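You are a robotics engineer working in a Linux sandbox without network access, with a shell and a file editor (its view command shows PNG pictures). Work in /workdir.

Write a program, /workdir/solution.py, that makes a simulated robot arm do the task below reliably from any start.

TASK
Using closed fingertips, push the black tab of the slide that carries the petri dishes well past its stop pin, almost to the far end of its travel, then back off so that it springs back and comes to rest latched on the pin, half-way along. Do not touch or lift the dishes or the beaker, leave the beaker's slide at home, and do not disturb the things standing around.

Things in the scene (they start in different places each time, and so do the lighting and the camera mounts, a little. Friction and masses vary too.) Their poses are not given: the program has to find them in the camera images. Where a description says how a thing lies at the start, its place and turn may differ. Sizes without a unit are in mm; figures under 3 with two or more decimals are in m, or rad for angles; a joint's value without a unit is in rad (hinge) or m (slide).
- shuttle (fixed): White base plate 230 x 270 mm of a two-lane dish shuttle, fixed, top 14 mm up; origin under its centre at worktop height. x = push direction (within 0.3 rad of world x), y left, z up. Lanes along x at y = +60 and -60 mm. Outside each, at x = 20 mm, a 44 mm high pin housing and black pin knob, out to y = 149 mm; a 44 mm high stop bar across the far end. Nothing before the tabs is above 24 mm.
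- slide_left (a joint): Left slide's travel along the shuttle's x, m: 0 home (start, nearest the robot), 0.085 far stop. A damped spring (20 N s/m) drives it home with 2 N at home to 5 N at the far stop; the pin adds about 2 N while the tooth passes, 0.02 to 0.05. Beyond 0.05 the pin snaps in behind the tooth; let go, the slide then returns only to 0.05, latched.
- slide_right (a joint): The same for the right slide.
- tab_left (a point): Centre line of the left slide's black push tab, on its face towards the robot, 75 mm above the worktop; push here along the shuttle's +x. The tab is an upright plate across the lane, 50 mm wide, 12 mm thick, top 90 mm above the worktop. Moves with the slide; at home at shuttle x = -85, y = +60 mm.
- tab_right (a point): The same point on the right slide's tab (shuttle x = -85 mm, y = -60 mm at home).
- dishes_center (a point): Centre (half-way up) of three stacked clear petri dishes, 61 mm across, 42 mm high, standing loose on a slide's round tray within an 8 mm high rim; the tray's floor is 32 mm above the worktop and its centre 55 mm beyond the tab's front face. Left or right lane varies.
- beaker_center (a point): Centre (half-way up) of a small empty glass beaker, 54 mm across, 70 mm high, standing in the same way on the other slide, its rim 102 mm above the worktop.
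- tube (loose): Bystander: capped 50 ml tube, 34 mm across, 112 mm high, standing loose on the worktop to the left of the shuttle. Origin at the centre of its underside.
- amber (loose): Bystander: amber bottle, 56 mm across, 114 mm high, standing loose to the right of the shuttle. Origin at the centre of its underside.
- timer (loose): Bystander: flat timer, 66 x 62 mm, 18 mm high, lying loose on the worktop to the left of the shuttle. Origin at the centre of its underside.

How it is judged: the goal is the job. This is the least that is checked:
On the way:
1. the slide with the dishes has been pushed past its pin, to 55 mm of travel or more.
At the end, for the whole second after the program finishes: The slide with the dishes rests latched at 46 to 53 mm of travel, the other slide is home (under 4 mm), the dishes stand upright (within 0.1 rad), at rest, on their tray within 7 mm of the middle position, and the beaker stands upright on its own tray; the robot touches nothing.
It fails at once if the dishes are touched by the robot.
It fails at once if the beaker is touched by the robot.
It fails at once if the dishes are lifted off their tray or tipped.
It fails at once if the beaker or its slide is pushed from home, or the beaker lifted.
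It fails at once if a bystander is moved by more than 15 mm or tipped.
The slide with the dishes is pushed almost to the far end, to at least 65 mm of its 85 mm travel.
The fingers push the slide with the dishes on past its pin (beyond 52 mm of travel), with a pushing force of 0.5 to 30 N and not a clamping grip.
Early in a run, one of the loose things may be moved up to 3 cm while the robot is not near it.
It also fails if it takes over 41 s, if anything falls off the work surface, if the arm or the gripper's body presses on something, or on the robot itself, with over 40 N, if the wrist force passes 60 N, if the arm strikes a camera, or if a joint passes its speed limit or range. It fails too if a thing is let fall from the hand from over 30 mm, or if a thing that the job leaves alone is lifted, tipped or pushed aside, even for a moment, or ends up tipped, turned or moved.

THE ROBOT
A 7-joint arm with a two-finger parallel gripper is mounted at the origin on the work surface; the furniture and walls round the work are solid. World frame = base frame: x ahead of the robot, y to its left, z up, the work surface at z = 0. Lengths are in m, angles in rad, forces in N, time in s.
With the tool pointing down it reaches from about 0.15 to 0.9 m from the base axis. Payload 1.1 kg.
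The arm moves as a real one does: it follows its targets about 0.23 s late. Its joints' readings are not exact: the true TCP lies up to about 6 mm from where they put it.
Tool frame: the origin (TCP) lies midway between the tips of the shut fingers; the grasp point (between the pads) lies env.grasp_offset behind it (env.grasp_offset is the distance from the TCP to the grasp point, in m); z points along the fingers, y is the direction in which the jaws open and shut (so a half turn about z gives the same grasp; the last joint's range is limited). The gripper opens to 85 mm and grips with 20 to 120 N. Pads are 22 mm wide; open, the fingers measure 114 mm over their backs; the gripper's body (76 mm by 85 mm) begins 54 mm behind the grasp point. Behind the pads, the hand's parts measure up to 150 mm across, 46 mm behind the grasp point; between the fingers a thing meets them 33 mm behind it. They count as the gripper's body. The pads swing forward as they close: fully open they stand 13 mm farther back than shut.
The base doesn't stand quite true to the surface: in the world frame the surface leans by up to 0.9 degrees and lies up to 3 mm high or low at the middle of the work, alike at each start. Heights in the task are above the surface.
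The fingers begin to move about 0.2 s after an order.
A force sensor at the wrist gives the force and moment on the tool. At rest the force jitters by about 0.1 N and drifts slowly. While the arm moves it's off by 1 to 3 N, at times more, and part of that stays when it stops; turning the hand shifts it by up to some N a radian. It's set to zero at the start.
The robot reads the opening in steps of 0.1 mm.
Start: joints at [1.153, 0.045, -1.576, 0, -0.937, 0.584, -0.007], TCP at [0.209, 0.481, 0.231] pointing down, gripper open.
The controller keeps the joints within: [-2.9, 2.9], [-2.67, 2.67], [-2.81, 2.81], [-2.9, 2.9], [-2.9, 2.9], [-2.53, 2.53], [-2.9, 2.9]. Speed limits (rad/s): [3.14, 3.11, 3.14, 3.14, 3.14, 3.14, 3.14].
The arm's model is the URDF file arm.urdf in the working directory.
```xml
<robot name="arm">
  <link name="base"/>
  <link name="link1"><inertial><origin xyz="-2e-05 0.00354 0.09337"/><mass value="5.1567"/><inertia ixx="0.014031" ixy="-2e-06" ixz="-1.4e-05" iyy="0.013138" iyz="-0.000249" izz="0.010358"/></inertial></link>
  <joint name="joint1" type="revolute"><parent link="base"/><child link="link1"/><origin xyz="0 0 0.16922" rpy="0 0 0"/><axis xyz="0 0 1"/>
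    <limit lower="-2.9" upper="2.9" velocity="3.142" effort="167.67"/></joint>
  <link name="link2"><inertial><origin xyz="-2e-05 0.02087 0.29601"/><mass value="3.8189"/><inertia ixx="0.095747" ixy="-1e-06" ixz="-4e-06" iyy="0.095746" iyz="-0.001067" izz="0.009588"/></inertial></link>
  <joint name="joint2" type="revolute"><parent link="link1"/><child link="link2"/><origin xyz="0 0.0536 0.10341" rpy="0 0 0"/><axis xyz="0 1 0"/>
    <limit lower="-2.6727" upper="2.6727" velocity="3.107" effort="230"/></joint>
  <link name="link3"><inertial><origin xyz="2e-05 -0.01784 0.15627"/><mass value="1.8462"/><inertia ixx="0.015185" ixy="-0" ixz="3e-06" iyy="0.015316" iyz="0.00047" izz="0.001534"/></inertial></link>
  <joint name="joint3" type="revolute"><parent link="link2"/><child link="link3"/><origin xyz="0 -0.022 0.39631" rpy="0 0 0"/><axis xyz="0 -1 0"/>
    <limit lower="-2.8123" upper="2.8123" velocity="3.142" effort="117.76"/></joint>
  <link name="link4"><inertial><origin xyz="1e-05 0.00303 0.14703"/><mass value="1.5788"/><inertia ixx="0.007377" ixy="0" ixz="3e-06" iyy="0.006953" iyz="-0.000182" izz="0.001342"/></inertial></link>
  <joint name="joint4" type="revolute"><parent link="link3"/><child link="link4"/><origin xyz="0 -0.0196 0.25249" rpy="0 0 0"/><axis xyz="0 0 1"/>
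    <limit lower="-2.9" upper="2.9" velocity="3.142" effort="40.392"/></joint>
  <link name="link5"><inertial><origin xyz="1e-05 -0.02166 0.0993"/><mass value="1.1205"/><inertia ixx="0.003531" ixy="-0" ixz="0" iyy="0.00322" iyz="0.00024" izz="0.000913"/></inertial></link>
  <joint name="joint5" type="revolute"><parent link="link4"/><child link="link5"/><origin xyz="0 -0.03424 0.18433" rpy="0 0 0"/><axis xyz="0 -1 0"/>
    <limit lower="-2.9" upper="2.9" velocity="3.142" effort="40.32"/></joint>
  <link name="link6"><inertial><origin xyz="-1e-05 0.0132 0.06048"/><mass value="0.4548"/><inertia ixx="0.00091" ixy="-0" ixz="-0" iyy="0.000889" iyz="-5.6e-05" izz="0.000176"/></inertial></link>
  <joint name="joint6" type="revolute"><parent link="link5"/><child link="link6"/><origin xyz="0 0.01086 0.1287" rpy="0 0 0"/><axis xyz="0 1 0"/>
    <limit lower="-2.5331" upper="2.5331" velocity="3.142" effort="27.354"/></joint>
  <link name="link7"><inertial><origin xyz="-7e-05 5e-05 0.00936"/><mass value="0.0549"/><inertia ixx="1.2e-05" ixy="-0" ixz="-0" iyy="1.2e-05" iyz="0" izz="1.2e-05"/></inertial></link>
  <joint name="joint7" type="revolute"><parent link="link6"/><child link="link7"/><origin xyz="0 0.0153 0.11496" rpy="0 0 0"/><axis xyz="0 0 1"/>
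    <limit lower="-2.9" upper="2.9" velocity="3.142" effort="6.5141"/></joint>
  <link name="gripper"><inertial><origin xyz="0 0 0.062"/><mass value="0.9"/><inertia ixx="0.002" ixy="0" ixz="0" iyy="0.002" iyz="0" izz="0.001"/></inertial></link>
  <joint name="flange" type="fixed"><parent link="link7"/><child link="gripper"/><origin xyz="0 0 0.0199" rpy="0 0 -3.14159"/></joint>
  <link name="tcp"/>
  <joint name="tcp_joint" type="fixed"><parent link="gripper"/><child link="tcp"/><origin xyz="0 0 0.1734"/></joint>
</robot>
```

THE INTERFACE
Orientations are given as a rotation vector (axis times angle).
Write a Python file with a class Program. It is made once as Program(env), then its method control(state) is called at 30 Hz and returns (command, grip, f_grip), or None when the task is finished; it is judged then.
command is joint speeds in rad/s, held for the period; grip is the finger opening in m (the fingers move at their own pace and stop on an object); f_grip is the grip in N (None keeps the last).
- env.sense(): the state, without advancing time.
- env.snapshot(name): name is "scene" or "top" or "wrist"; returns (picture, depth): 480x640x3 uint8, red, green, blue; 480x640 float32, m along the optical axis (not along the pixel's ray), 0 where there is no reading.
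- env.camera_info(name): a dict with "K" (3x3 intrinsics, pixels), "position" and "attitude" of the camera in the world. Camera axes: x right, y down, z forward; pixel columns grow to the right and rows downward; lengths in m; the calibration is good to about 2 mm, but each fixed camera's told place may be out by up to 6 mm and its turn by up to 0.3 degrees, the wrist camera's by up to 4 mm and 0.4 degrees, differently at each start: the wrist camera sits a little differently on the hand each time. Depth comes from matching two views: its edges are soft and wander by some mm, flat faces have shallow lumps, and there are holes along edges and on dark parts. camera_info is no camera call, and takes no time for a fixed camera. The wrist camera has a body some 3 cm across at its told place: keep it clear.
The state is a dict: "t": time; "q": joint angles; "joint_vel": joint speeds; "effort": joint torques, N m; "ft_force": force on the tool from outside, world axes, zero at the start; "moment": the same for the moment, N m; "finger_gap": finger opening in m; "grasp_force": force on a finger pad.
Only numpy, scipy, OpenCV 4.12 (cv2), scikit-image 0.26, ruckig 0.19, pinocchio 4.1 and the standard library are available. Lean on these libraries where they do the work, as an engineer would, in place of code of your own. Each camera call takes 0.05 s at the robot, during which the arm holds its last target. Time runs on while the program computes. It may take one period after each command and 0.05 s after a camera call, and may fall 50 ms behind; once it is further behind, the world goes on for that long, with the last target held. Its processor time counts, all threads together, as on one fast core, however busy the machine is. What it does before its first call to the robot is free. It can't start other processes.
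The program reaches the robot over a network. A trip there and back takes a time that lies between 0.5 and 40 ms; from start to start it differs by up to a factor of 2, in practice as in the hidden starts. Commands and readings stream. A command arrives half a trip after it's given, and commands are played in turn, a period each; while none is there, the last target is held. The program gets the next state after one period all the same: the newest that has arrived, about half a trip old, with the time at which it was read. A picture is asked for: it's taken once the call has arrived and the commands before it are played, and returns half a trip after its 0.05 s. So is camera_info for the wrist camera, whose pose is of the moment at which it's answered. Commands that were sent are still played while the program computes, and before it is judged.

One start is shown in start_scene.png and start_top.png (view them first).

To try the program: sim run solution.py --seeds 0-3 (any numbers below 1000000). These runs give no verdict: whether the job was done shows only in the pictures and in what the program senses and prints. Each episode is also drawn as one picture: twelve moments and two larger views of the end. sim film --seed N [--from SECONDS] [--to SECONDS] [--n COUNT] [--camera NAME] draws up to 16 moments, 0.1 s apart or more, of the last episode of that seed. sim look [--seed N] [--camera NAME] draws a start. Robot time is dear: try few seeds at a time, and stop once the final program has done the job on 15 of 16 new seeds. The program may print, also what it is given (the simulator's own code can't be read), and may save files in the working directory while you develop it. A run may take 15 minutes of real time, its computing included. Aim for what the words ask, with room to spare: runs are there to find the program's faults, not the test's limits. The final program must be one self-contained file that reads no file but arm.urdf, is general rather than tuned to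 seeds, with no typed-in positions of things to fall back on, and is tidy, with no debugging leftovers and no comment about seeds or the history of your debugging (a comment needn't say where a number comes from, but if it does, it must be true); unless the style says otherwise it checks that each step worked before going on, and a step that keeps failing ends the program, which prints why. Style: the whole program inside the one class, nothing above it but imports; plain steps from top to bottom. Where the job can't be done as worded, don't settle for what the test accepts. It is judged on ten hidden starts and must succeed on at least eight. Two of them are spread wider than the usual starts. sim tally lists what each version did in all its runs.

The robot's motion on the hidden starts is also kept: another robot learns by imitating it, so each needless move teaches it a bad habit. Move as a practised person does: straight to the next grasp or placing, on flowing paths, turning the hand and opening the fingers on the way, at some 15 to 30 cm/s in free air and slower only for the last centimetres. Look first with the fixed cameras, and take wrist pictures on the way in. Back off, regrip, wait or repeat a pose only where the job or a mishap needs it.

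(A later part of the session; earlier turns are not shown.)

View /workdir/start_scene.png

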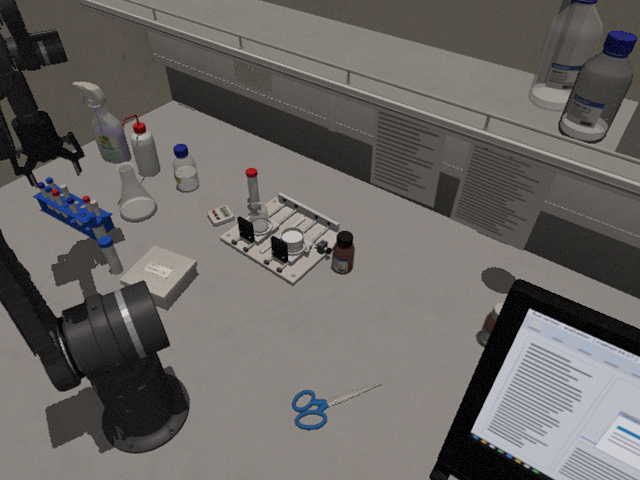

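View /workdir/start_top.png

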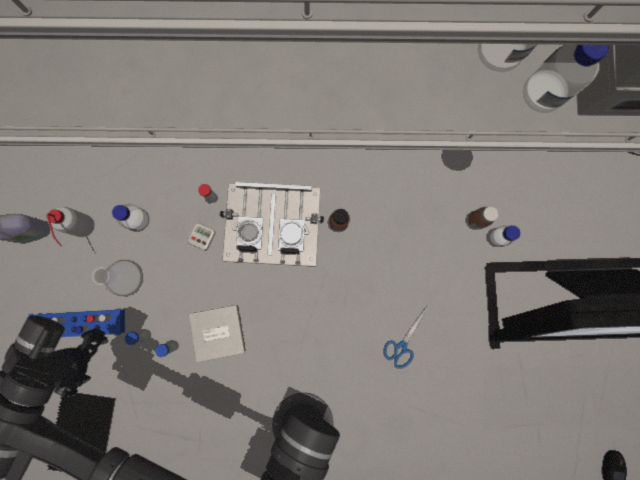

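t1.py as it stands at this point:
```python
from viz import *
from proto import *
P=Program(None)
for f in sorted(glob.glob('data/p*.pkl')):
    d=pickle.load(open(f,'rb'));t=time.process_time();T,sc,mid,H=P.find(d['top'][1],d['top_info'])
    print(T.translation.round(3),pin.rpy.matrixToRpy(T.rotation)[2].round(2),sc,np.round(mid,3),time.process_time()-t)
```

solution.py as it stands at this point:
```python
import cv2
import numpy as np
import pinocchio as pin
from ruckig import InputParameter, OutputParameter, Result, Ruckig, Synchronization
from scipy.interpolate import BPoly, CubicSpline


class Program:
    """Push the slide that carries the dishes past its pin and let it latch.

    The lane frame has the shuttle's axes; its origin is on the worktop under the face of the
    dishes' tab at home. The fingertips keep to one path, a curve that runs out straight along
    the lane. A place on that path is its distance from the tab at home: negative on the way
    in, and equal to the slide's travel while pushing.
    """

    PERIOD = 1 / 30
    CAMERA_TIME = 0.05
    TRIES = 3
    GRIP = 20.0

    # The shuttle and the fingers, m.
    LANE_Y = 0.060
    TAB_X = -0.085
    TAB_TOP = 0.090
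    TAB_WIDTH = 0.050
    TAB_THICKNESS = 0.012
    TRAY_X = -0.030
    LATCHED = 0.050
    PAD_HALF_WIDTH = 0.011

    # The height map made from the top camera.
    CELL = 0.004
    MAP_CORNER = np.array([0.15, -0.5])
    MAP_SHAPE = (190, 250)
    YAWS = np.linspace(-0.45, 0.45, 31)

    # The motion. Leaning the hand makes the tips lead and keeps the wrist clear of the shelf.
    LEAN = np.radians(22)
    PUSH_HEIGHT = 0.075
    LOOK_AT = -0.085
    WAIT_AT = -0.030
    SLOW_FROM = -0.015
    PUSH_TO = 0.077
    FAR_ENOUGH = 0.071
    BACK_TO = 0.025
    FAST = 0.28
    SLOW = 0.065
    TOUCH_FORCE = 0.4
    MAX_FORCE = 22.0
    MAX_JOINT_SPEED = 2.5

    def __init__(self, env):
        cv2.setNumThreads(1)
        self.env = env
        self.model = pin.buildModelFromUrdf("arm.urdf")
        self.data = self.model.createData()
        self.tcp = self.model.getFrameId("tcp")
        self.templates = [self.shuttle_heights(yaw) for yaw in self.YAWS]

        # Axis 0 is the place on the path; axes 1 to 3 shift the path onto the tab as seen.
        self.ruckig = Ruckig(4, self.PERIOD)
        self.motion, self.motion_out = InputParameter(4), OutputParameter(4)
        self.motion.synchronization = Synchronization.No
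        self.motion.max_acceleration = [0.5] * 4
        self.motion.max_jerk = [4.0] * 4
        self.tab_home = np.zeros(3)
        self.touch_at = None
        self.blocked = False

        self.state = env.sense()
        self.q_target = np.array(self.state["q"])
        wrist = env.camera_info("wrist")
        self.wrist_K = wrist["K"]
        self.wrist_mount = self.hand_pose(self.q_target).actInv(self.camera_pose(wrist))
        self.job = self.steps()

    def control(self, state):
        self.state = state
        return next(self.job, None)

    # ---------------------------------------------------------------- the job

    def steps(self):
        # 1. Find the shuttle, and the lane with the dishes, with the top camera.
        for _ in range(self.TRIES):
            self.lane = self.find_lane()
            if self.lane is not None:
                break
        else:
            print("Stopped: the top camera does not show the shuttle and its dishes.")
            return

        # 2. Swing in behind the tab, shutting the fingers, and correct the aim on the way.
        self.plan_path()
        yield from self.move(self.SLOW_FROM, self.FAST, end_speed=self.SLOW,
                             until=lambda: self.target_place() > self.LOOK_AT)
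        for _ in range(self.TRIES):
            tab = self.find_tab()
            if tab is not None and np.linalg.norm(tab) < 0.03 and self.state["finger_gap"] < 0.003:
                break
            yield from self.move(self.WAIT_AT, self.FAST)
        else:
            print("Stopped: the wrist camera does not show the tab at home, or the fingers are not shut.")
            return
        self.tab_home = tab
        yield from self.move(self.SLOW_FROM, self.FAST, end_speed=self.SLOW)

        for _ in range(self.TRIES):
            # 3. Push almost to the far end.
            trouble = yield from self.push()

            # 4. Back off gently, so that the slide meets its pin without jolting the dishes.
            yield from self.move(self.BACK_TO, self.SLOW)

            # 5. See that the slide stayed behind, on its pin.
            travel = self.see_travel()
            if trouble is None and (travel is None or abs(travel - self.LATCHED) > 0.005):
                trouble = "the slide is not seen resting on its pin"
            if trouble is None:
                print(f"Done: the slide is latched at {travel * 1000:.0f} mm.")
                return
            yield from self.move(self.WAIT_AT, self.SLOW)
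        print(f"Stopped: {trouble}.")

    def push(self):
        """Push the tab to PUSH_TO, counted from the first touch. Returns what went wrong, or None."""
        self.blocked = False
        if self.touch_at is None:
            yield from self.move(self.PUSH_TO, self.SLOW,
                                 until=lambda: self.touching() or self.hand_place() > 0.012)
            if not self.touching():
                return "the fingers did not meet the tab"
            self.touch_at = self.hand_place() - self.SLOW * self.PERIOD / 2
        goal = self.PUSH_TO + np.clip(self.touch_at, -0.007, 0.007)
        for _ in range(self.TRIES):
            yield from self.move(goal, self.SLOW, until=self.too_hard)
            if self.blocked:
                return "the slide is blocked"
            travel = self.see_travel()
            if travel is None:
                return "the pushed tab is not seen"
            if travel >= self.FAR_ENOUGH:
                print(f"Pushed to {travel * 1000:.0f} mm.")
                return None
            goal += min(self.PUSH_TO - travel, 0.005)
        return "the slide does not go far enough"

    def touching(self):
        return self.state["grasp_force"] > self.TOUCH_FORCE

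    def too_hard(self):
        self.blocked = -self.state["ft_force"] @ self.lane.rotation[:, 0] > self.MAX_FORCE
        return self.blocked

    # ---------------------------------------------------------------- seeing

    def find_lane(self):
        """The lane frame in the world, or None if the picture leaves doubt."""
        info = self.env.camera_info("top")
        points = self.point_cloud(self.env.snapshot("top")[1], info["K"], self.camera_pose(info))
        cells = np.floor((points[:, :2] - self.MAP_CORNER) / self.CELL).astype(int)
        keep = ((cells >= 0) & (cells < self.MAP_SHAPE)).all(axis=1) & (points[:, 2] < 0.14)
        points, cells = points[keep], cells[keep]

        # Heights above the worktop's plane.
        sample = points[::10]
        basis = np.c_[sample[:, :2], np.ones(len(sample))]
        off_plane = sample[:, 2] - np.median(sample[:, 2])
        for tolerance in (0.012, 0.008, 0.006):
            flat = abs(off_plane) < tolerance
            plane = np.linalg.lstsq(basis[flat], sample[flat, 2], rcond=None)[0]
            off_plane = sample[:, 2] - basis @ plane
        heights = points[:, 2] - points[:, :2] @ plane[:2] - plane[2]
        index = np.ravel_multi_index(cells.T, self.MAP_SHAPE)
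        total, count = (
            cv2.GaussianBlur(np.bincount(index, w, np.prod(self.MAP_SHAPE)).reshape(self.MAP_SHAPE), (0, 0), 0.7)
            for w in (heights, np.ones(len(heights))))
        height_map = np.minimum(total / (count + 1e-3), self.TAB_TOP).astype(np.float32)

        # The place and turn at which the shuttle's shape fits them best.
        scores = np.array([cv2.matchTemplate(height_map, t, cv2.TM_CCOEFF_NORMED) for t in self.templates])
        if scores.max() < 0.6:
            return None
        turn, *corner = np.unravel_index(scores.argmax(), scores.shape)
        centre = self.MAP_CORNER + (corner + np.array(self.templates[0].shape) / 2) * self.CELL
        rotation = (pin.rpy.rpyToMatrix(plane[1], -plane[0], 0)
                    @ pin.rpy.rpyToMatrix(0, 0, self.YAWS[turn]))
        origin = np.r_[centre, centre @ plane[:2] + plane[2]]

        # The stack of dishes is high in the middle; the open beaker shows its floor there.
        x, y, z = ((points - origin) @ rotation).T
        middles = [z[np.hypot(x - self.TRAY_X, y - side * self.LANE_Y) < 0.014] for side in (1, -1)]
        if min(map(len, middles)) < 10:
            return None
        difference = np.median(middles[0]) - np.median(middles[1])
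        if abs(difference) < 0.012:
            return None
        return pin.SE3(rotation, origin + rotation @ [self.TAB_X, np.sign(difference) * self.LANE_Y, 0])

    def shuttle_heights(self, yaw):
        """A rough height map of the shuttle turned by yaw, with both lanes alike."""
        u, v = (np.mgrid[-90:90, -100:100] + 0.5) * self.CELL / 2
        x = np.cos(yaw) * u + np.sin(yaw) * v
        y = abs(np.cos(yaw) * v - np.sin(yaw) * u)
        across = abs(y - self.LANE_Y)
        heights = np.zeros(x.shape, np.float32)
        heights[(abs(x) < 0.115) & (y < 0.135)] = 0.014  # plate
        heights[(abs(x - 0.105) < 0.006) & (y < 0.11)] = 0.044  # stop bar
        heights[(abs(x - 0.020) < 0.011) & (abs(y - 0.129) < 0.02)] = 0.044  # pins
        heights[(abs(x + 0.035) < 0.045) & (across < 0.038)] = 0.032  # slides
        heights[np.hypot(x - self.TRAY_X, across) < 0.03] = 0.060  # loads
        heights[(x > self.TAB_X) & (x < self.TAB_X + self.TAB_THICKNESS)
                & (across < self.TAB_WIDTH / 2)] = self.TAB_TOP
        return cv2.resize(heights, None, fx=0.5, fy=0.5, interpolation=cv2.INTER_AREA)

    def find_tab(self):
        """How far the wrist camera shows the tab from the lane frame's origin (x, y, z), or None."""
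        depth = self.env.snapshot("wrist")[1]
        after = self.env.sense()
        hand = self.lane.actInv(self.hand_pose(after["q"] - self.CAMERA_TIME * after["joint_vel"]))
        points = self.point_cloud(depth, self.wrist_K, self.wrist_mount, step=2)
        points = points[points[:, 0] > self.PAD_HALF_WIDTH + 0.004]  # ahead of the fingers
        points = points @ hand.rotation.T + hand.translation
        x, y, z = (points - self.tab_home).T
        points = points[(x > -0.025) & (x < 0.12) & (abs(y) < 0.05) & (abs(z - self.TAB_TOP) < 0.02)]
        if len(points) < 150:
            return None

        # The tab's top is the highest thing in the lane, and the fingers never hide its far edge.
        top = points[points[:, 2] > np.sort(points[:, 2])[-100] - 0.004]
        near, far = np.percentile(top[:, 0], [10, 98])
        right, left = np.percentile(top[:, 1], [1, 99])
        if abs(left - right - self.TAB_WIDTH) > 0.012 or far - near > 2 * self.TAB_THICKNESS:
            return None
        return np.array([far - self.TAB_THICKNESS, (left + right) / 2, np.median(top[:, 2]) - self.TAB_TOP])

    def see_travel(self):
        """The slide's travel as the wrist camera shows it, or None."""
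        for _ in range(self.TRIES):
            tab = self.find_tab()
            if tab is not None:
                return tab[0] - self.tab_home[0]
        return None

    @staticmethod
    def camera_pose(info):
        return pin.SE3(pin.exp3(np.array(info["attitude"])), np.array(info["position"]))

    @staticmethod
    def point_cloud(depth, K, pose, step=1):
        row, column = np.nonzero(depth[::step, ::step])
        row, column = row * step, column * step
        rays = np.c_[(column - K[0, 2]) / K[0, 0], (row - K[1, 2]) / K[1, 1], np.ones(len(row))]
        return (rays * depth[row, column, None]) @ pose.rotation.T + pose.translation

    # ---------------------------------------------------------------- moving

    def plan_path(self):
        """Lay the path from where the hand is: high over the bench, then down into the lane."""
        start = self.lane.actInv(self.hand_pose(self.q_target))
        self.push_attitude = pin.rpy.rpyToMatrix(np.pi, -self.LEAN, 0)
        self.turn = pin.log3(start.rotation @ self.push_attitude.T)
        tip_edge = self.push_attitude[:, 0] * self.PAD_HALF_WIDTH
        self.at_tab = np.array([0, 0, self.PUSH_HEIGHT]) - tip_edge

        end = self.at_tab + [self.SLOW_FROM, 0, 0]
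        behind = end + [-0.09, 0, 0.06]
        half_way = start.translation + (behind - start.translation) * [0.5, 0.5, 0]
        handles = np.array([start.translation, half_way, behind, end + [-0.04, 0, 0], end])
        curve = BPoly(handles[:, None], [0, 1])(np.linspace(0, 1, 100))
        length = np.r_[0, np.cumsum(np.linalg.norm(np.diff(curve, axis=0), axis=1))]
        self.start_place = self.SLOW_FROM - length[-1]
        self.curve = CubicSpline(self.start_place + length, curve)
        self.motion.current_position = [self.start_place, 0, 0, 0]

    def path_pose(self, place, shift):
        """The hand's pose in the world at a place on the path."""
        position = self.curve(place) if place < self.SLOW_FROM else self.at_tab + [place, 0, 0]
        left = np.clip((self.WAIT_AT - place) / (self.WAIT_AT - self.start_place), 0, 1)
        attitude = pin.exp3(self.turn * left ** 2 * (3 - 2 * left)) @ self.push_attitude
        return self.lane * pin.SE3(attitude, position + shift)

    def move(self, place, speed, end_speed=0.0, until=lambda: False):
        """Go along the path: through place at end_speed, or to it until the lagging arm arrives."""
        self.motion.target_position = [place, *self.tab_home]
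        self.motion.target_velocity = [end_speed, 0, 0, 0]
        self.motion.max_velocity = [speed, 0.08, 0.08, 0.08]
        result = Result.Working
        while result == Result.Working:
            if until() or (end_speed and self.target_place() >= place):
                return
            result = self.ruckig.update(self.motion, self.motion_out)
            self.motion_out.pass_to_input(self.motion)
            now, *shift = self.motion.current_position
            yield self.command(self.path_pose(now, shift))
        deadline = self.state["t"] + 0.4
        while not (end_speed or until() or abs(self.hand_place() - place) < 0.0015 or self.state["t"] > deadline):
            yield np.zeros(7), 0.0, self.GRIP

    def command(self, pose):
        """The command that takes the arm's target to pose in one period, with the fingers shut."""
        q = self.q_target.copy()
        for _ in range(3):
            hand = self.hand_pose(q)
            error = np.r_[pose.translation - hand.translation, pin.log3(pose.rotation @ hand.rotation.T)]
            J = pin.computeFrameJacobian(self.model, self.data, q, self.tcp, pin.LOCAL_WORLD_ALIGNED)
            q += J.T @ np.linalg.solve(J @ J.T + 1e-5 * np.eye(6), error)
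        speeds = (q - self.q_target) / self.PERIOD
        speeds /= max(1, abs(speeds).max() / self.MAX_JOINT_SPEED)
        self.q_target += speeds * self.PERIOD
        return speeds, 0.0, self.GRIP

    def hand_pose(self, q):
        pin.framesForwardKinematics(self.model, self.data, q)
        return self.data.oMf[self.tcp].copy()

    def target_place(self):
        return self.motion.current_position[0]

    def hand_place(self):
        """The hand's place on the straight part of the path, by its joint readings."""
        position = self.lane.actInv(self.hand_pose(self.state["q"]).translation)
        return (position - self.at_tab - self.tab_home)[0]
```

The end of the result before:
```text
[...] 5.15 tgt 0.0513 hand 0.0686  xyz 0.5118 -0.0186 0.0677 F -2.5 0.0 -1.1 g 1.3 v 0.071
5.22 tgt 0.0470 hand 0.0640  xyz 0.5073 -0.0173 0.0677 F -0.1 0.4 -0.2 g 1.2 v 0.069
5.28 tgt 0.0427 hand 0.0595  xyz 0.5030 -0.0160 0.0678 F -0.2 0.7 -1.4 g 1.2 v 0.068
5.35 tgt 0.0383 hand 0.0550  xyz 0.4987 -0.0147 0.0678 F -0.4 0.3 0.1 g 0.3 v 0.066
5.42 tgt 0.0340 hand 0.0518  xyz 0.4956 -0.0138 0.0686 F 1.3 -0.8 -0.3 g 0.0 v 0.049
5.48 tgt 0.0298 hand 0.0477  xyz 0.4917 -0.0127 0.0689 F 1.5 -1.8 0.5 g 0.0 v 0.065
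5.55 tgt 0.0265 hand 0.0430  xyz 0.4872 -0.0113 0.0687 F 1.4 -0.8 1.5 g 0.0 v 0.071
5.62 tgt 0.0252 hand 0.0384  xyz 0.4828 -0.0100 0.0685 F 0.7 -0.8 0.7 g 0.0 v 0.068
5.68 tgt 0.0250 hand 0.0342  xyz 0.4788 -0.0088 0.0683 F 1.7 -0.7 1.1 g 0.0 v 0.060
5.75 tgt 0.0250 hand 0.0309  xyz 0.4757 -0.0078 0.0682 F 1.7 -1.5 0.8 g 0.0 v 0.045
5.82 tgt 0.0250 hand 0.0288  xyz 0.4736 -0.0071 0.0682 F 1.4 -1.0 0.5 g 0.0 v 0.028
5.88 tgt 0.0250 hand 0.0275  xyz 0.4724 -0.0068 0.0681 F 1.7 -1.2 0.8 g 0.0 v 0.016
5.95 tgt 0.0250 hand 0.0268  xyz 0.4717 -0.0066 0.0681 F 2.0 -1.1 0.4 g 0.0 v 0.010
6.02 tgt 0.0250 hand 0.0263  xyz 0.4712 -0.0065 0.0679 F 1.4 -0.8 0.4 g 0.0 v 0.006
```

```bash
cd /workdir; sed -i 's/MAX_FORCE = 22.0/MAX_FORCE = 27.0/; s/np.clip(self.touch_at, -0.007, 0.007)/np.clip(self.touch_at, -0.01, 0.01)/; s/self.hand_place() > 0.012/self.hand_place() > 0.015/' solution.py
cat > t4.py <<'E'
import pickle,glob,numpy as np,cv2,pinocchio as pin
import solution
from solution import Program
mt=cv2.matchTemplate;S=[];Hs=[]
def spy(H,t,m):
    r=mt(H,t,m);S.append(r);Hs.append(H);return r
cv2.matchTemplate=spy
for f in sorted(glob.glob('data/p*.pkl')):
    d=pickle.load(open(f,'rb'))
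    class E:
        def sense(s):return d['state']
        def camera_info(s,n):return d[n+'_info']
        def snapshot(s,n):return d[n]
    P=Program(E());S.clear();L=P.find_lane();m=np.max(S,0);i,j=np.unravel_index(m.argmax(),m.shape);b=m.max()
    m[max(0,i-8):i+8,max(0,j-8):j+8]=0
    H=Hs[-1].copy()
    for di,dj in((5,-44),(15,44)): cv2.circle(H,(int(j+50+dj),int(i+45+di)),7,.09,-1)
    H2=H.copy();H2[i+45+22:]=0
    o=[]
    for h in(H,H2):
        s=np.array([mt(h,t,cv2.TM_CCOEFF_NORMED) for t in P.templates]);a,ii,jj=np.unravel_index(s.argmax(),s.shape);o.append((round(float(s.max()),2),int(ii-i),int(jj-j),round(float(P.YAWS[a]),2)))
    print(L.translation.round(3),pin.rpy.matrixToRpy(L.rotation)[2].round(2),'best %.2f second %.2f'%(b,m.max()),'crowded / far end hidden',o)
E
python t4.py
```

```text
[ 0.429 -0.241  0.005] 0.06 best 0.74 second 0.54 crowded / far end hidden [(0.59, 0, -1, 0.03), (0.54, 6, -26, 0.45)]
[ 0.492 -0.036 -0.001] 0.27 best 0.73 second 0.54 crowded / far end hidden [(0.55, 11, -27, 0.45), (0.52, 10, -27, 0.45)]
[ 0.463 -0.    -0.003] -0.3 best 0.75 second 0.55 crowded / far end hidden [(0.53, 0, 0, -0.3), (0.55, 2, -26, 0.42)]
[ 0.461 -0.066  0.001] -0.24 best 0.75 second 0.53 crowded / far end hidden [(0.56, 4, -29, 0.39), (0.57, 3, -28, 0.45)]
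[ 0.445 -0.023  0.003] -0.06 best 0.74 second 0.54 crowded / far end hidden [(0.57, 5, -27, 0.42), (0.57, 5, -26, 0.45)]
[ 0.477  0.006 -0.006] -0.24 best 0.79 second 0.52 crowded / far end hidden [(0.56, 0, -1, -0.27), (0.57, 0, -1, -0.27)]
[ 0.477  0.09  -0.009] -0.12 best 0.75 second 0.53 crowded / far end hidden [(0.56, 0, -1, -0.12), (0.55, 5, -27, 0.45)]
[ 0.469  0.009 -0.002] -0.15 best 0.78 second 0.54 crowded / far end hidden [(0.57, 0, 0, -0.15), (0.56, 0, 0, -0.18)]
```

```bash
cd /workdir; python - <<'E'
s=open('solution.py').read()
s=s.replace('''        scores = np.array([cv2.matchTemplate(height_map, t, cv2.TM_CCOEFF_NORMED) for t in self.templates])
        if scores.max() < 0.6:
            return None
        turn, *corner = np.unravel_index(scores.argmax(), scores.shape)
        centre = self.MAP_CORNER + (corner + np.array(self.templates[0].shape) / 2) * self.CELL
''','''        misfits = np.array([cv2.matchTemplate(height_map, shape, cv2.TM_SQDIFF, mask=mask) / np.sum(shape ** 2)
                            for shape, mask in self.templates])
        if misfits.min() > 0.3:
            return None
        turn, *corner = np.unravel_index(misfits.argmin(), misfits.shape)
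        centre = self.MAP_CORNER + (corner + np.array(self.templates[turn][0].shape) / 2) * self.CELL
''')
s=s.replace("[self.shuttle_heights(yaw)","[self.shuttle_template(yaw)").replace('''def shuttle_heights(self, yaw):
        """A rough height map of the shuttle turned by yaw, with both lanes alike."""''','''def shuttle_template(self, yaw):
        """A rough height map of the shuttle turned by yaw, both lanes alike, and a mask just round it."""''')
s=s.replace('''        return cv2.resize(heights, None, fx=0.5, fy=0.5, interpolation=cv2.INTER_AREA)
''','''        mask = ((abs(x) < 0.127) & (y < 0.147)).astype(np.float32)
        return [cv2.resize(a, None, fx=0.5, fy=0.5, interpolation=cv2.INTER_AREA) for a in (heights, mask)]
''')
open('solution.py','w').write(s)
E
cat > t4.py <<'E'
import pickle,glob,numpy as np,cv2,pinocchio as pin,time
from solution import Program
mt=cv2.matchTemplate;Hs=[]
def spy(H,t,m,mask):
    Hs.append(H);return mt(H,t,m,mask=mask)
cv2.matchTemplate=spy
for f in sorted(glob.glob('data/p*.pkl')):
    d=pickle.load(open(f,'rb'))
    class E:
        def sense(s):return d['state']
        def camera_info(s,n):return d[n+'_info']
        def snapshot(s,n):return d[n]
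    P=Program(E());t0=time.process_time();L=P.find_lane();t0=time.process_time()-t0
    sc=lambda h:np.array([mt(h,t,cv2.TM_SQDIFF,mask=k)/np.sum(t**2) for t,k in P.templates])
    m=sc(Hs[-1]).min(0);i,j=np.unravel_index(m.argmin(),m.shape);b=m.min()
    m[max(0,i-8):i+8,max(0,j-8):j+8]=9
    H=Hs[-1].copy()
    for di,dj in((5,-44),(15,44)): cv2.circle(H,(int(j+50+dj),int(i+45+di)),7,.09,-1)
    H2=H.copy();H2[i+45+22:]=0
    o=[]
    for h in(H,H2):
        s=sc(h);a,ii,jj=np.unravel_index(s.argmin(),s.shape);o.append((round(float(s.min()),2),int(ii-i),int(jj-j),round(float(P.YAWS[a]),2)))
    print(L.translation.round(3),pin.rpy.matrixToRpy(L.rotation)[2].round(2),'best %.2f second %.2f'%(b,m.min()),o,round(t0,2))
E
python t4.py
```

```text
[ 0.429 -0.241  0.005] 0.06 best 0.08 second 0.44 [(0.08, 0, 0, 0.06), (0.18, 0, 0, 0.06)] 1.01
[ 0.492 -0.036 -0.001] 0.27 best 0.09 second 0.45 [(0.17, 0, -1, 0.24), (0.24, 0, -1, 0.24)] 0.97
[ 0.463 -0.    -0.003] -0.3 best 0.10 second 0.48 [(0.15, 1, 1, -0.27), (0.21, 0, 1, -0.27)] 1.02
[ 0.461 -0.07   0.001] -0.24 best 0.10 second 0.46 [(0.13, 0, 1, -0.24), (0.19, -1, 1, -0.24)] 1.05
[ 0.445 -0.027  0.003] -0.06 best 0.08 second 0.44 [(0.08, 0, 1, -0.06), (0.18, 0, 1, -0.06)] 1.03
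[ 0.476  0.005 -0.006] -0.27 best 0.07 second 0.46 [(0.11, 0, 1, -0.24), (0.18, 0, 1, -0.24)] 0.96
[ 0.477  0.086 -0.009] -0.12 best 0.08 second 0.46 [(0.09, 0, 0, -0.12), (0.18, 0, 1, -0.12)] 1.04
[ 0.468  0.008 -0.002] -0.18 best 0.09 second 0.48 [(0.1, 0, 1, -0.15), (0.18, 0, 1, -0.15)] 1.12
```

```bash
cd /workdir; sim run solution.py --seeds 100-107
```

```text
seed 100: ran (7.53 s, 0.43 s of it while the program computed)
  peaks (forces smoothed over 0.04 s; joint_speed as a share of its limit): {'wrist_N': 16.57, 'joint_speed': 0.28}
  printed:
    Pushed to 76 mm.
    Done: the slide is latched at 50 mm.
seed 101: ran (8.08 s, 0.48 s of it while the program computed)
  peaks (forces smoothed over 0.04 s; joint_speed as a share of its limit): {'wrist_N': 17.08, 'joint_speed': 0.38}
  printed:
    Pushed to 75 mm.
    Done: the slide is latched at 50 mm.
seed 102: ran (8.26 s, 0.42 s of it while the program computed)
  peaks (forces smoothed over 0.04 s; joint_speed as a share of its limit): {'wrist_N': 16.17, 'joint_speed': 0.28}
  printed:
    Pushed to 76 mm.
    Done: the slide is latched at 50 mm.
seed 103: ran (8.7 s, 0.43 s of it while the program computed)
  peaks (forces smoothed over 0.04 s; joint_speed as a share of its limit): {'wrist_N': 15.95, 'joint_speed': 0.46}
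  printed:
    Pushed to 77 mm.
    Done: the slide is latched at 51 mm.
seed 104: ran (7.14 s, 0.41 s of it while the program computed)
  peaks (forces smoothed over 0.04 s; joint_speed as a share of its limit): {'wrist_N': 16.18, 'joint_speed': 0.41}
  printed:
    Pushed to 76 mm.
    Done: the slide is latched at 50 mm.
seed 105: ran (7.57 s, 0.44 s of it while the program computed)
  peaks (forces smoothed over 0.04 s; joint_speed as a share of its limit): {'wrist_N': 14.78, 'joint_speed': 0.23}
  printed:
    Pushed to 76 mm.
    Done: the slide is latched at 50 mm.
seed 106: ran (7.66 s, 0.46 s of it while the program computed)
  peaks (forces smoothed over 0.04 s; joint_speed as a share of its limit): {'wrist_N': 16.17, 'joint_speed': 0.22}
  printed:
    Pushed to 75 mm.
    Done: the slide is latched at 50 mm.
seed 107: ran (8.74 s, 0.44 s of it while the program computed)
  peaks (forces smoothed over 0.04 s; joint_speed as a share of its limit): {'wrist_N': 17.04, 'joint_speed': 0.4}
  printed:
    Pushed to 77 mm.
    Done: the slide is latched at 50 mm.
seed 100 drawn, picture: /workdir/pics/film_21_100.png
seed 101 drawn, picture: /workdir/pics/film_21_101.png
seed 102 drawn, picture: /workdir/pics/film_21_102.png
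seed 103 drawn, picture: /workdir/pics/film_21_103.png
seed 104 drawn, picture: /workdir/pics/film_21_104.png
seed 105 drawn, picture: /workdir/pics/film_21_105.png
seed 106 drawn, picture: /workdir/pics/film_21_106.png
seed 107 drawn, picture: /workdir/pics/film_21_107.png
8 run
```

```bash
cd /workdir; cat > mont.py <<'E'
import cv2,glob,sys,numpy as np
F=sorted(glob.glob(sys.argv[1]))
I=[cv2.resize(cv2.imread(f)[675:],None,fx=.8,fy=.8,interpolation=cv2.INTER_AREA) for f in F]
cv2.imwrite('a.png',np.vstack([np.hstack(I[i:i+2]) for i in range(0,len(I),2)]))
E
python mont.py 'pics/film_21_*'
```

View /workdir/a.png

View /workdir/pics/film_21_103.png

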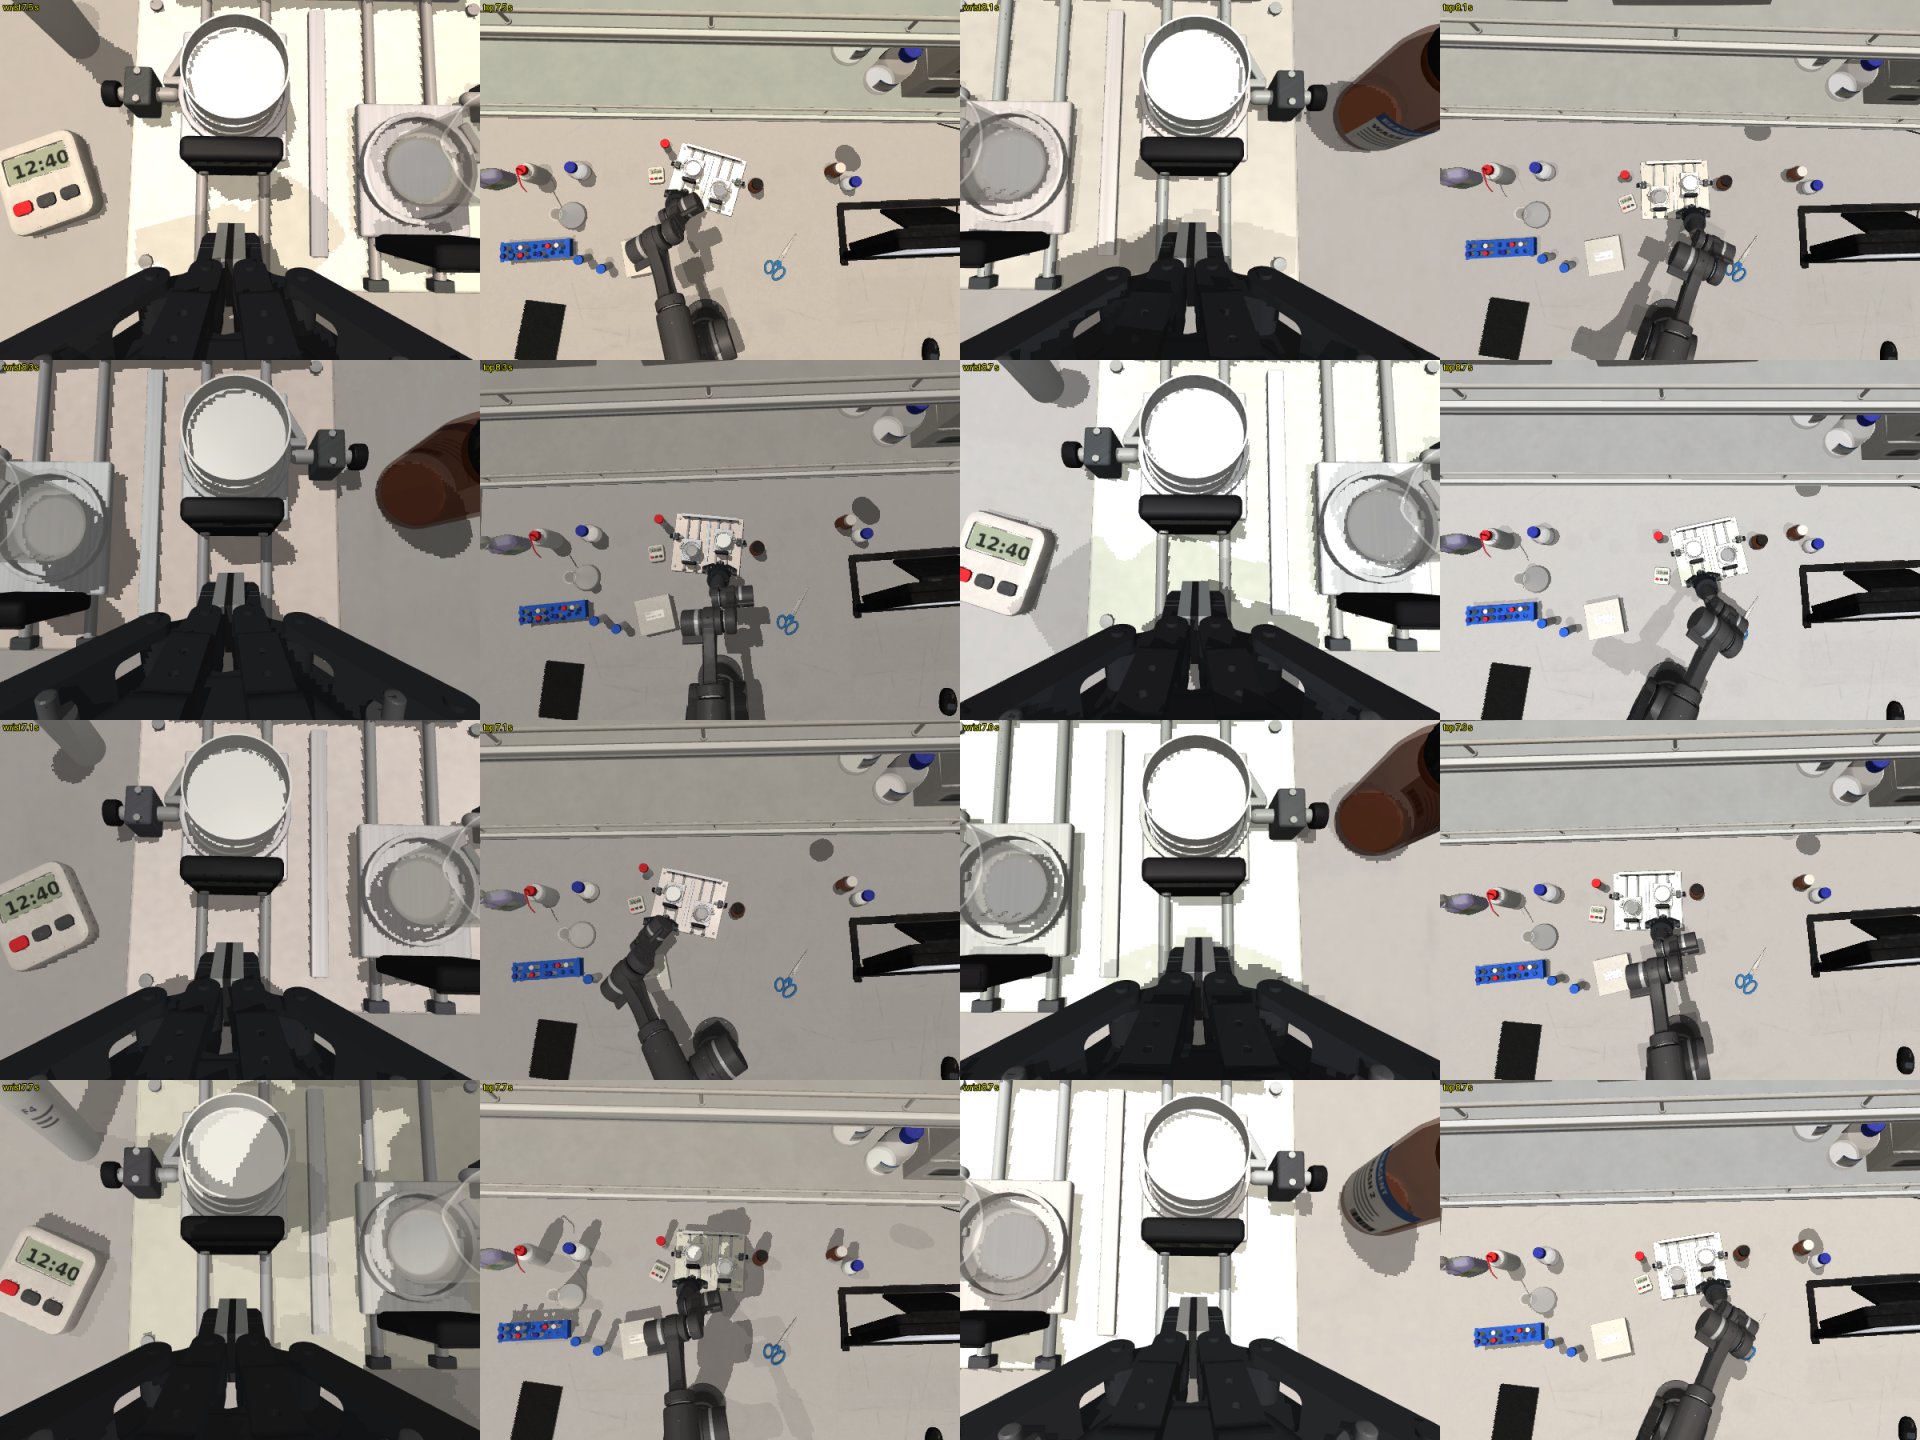

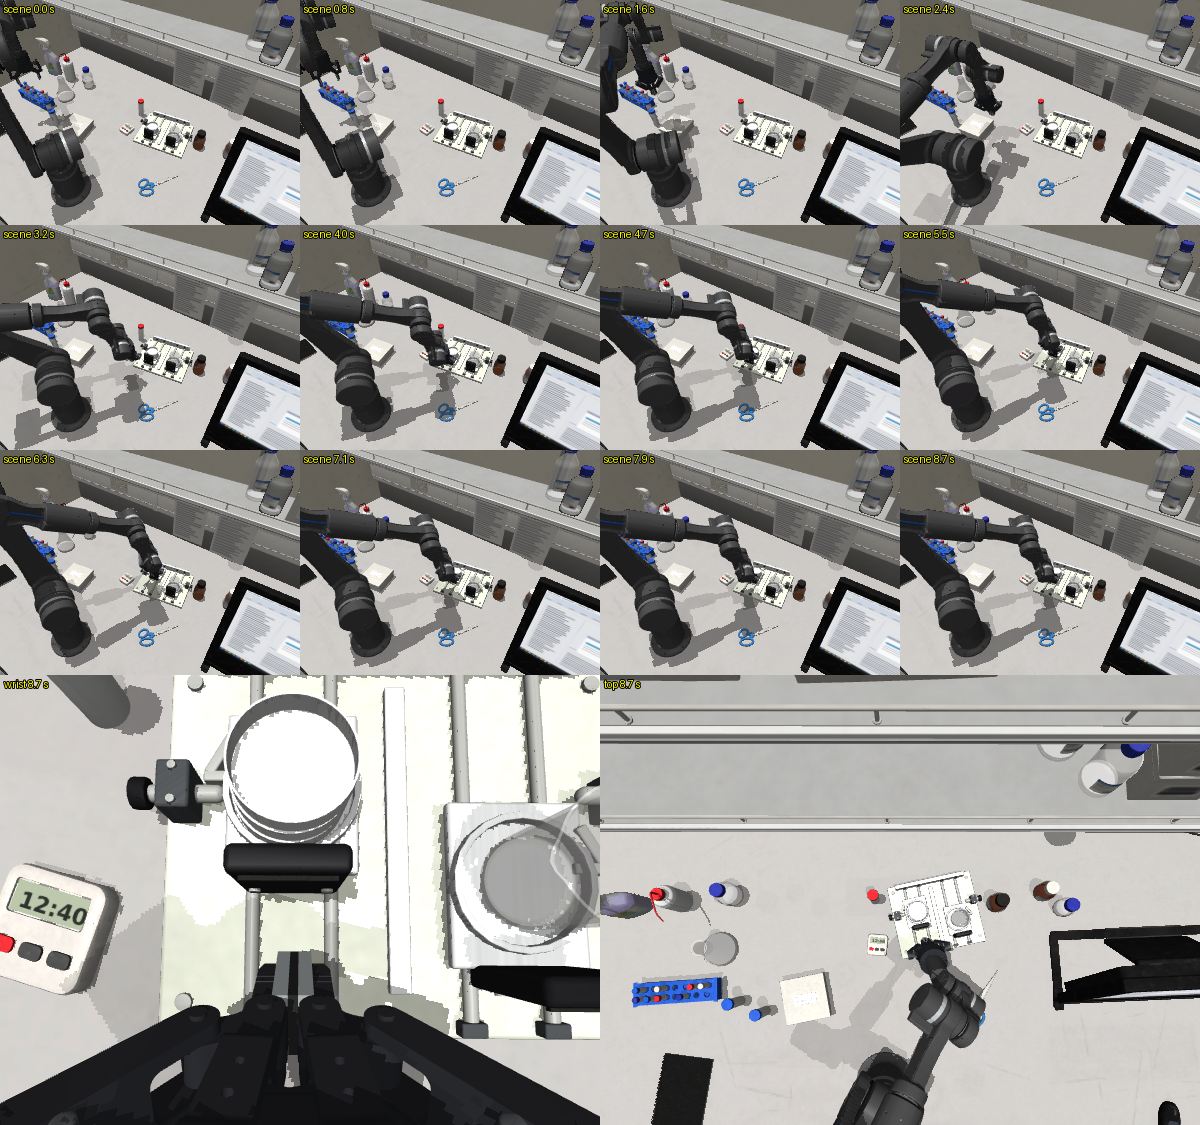

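```bash
cd /workdir; sim run solution.py --seeds 108-115 | tee out.txt | grep -v drawn; python mont.py "$(grep -m1 -o '/workdir/pics/film_[0-9]*_' out.txt)*"; sim tally
```

View /workdir/a.png

```text
seed 108: ran (8.68 s, 0.95 s of it while the program computed)
  peaks (forces smoothed over 0.04 s; joint_speed as a share of its limit): {'wrist_N': 16.31, 'joint_speed': 0.34}
  printed:
    Pushed to 76 mm.
    Done: the slide is latched at 50 mm.
seed 109: ran (7.49 s, 0.53 s of it while the program computed)
  peaks (forces smoothed over 0.04 s; joint_speed as a share of its limit): {'wrist_N': 17.18, 'joint_speed': 0.25}
  printed:
    Pushed to 77 mm.
    Done: the slide is latched at 50 mm.
seed 110: ran (8.5 s, 1.1 s of it while the program computed)
  peaks (forces smoothed over 0.04 s; joint_speed as a share of its limit): {'wrist_N': 15.99, 'joint_speed': 0.3}
  printed:
    Pushed to 76 mm.
    Done: the slide is latched at 50 mm.
seed 111: ran (8.16 s, 0.89 s of it while the program computed)
  peaks (forces smoothed over 0.04 s; joint_speed as a share of its limit): {'wrist_N': 15.94, 'joint_speed': 0.3}
  printed:
    Pushed to 76 mm.
    Done: the slide is latched at 50 mm.
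seed 112: ran (7.01 s, 0.34 s of it while the program computed)
  peaks (forces smoothed over 0.04 s; joint_speed as a share of its limit): {'wrist_N': 17.41, 'joint_speed': 0.42}
  printed:
    Pushed to 76 mm.
    Done: the slide is latched at 49 mm.
seed 113: ran (9.23 s, 0.63 s of it while the program computed)
  peaks (forces smoothed over 0.04 s; joint_speed as a share of its limit): {'wrist_N': 17.69, 'joint_speed': 0.46}
  printed:
    Pushed to 77 mm.
    Done: the slide is latched at 51 mm.
seed 114: ran (8.12 s, 0.32 s of it while the program computed)
  peaks (forces smoothed over 0.04 s; joint_speed as a share of its limit): {'wrist_N': 17.41, 'joint_speed': 0.44}
  printed:
    Pushed to 77 mm.
    Done: the slide is latched at 50 mm.
seed 115: ran (8.31 s, 0.28 s of it while the program computed)
  peaks (forces smoothed over 0.04 s; joint_speed as a share of its limit): {'wrist_N': 15.54, 'joint_speed': 0.33}
  printed:
    Pushed to 77 mm.
    Done: the slide is latched at 50 mm.
8 run
version 1, probe.py: 8 runs, on seeds 0-7; peak wrist force 0 N, highest fall 0 mm, largest shift of a thing to be left alone 0 mm
version 2, proto.py: 1 runs, on seeds 1; peak wrist force 15 N, highest fall 0 mm, largest shift of a thing to be left alone 0 mm
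version 3, dev.py: 4 runs, on seeds 0,2,4,6; peak wrist force 18 N, highest fall 0 mm, largest shift of a thing to be left alone 0 mm
version 4, solution.py as it stands: 16 runs, on seeds 100-115; peak wrist force 18 N, highest fall 0 mm, largest shift of a thing to be left alone 0 mm
```

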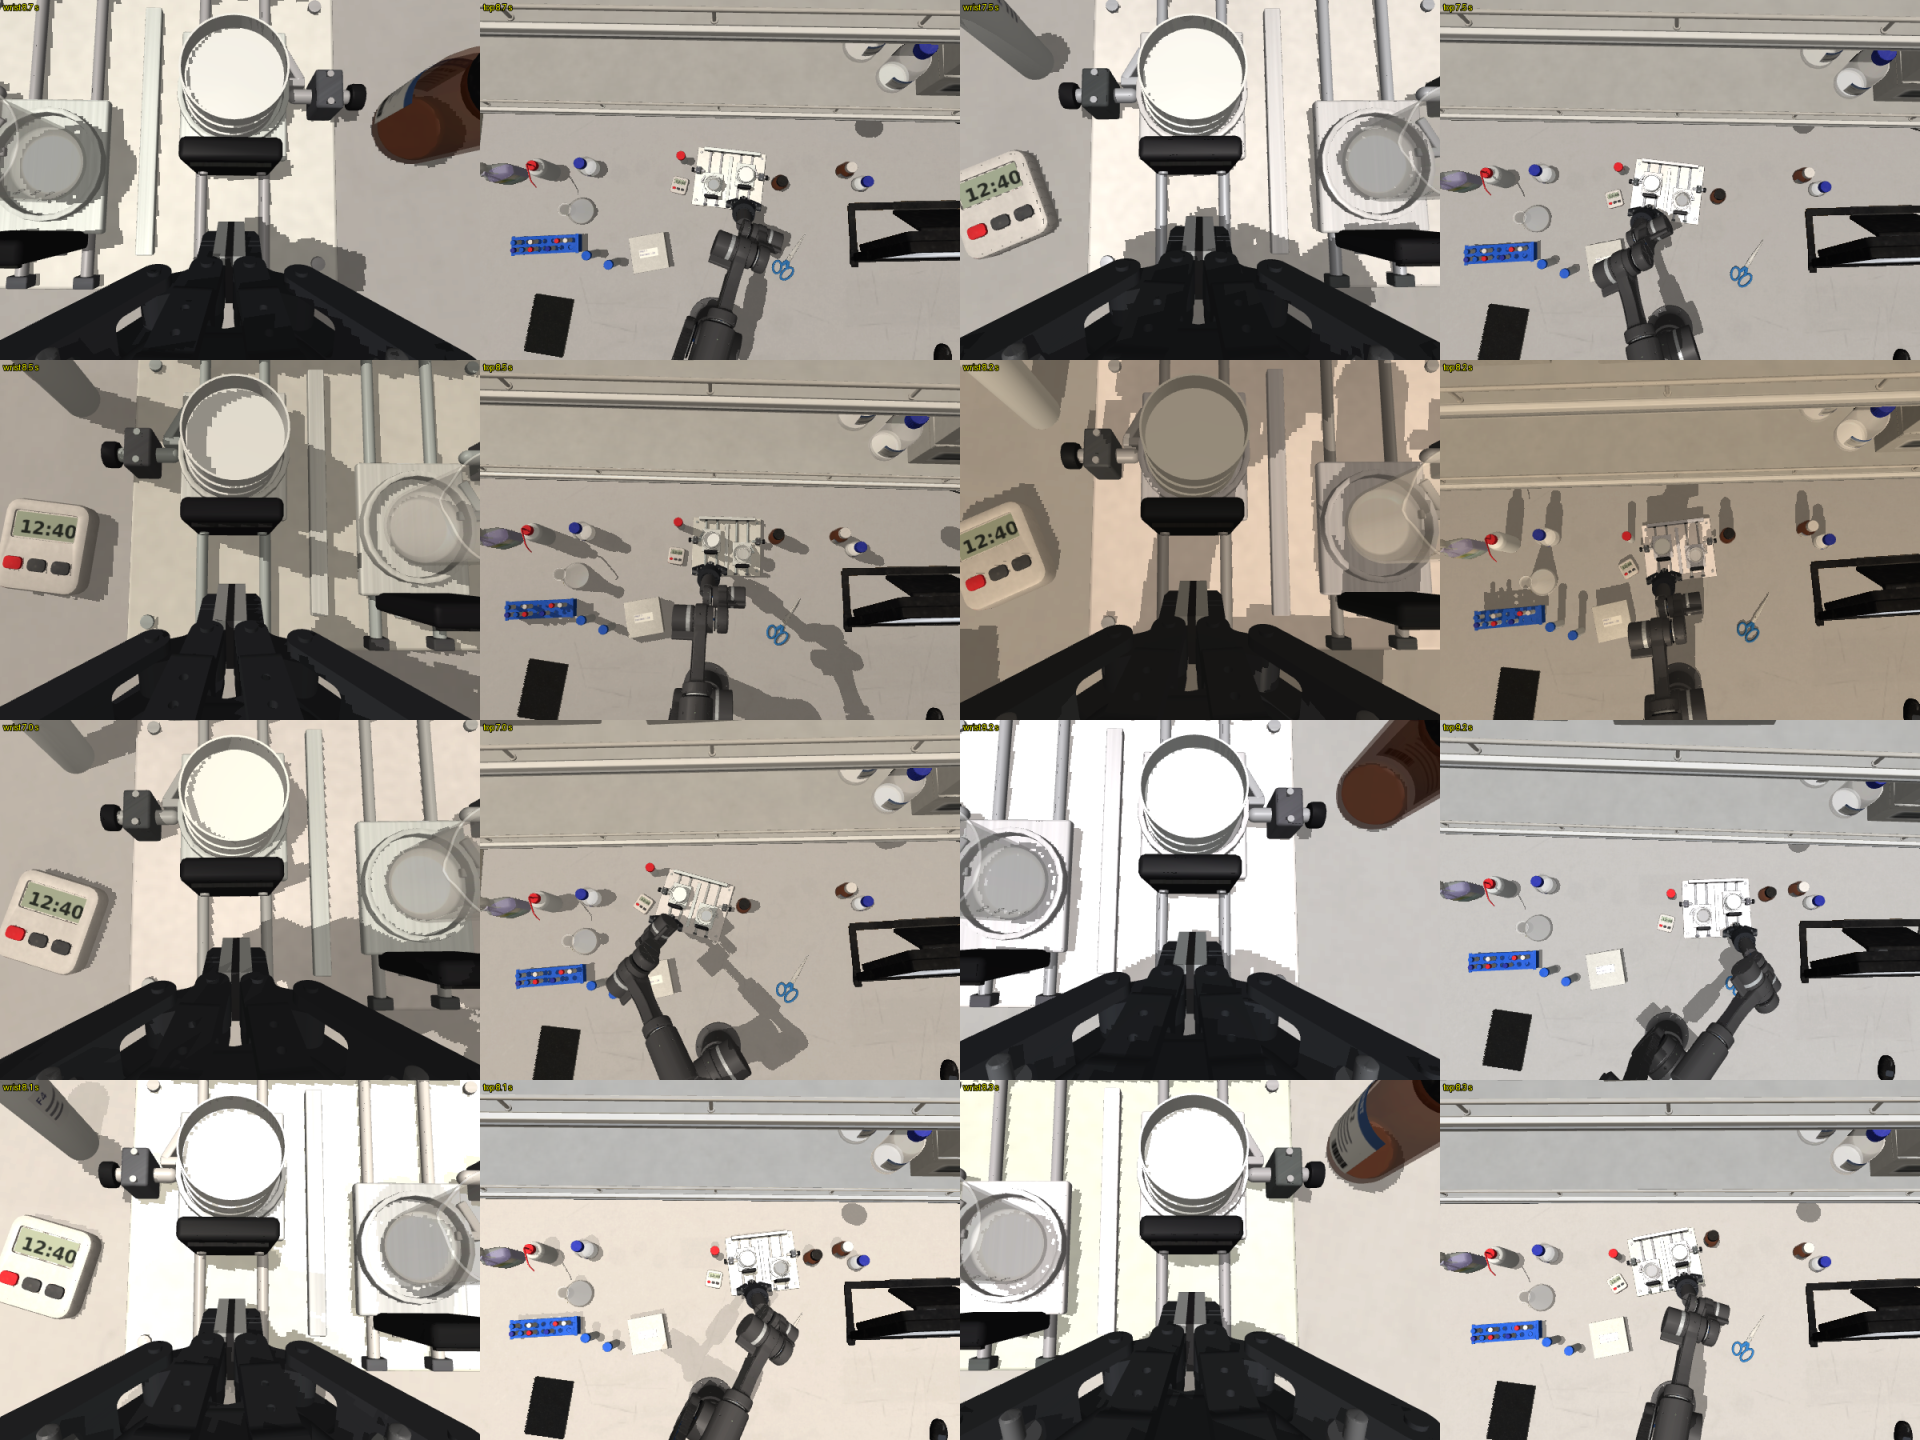

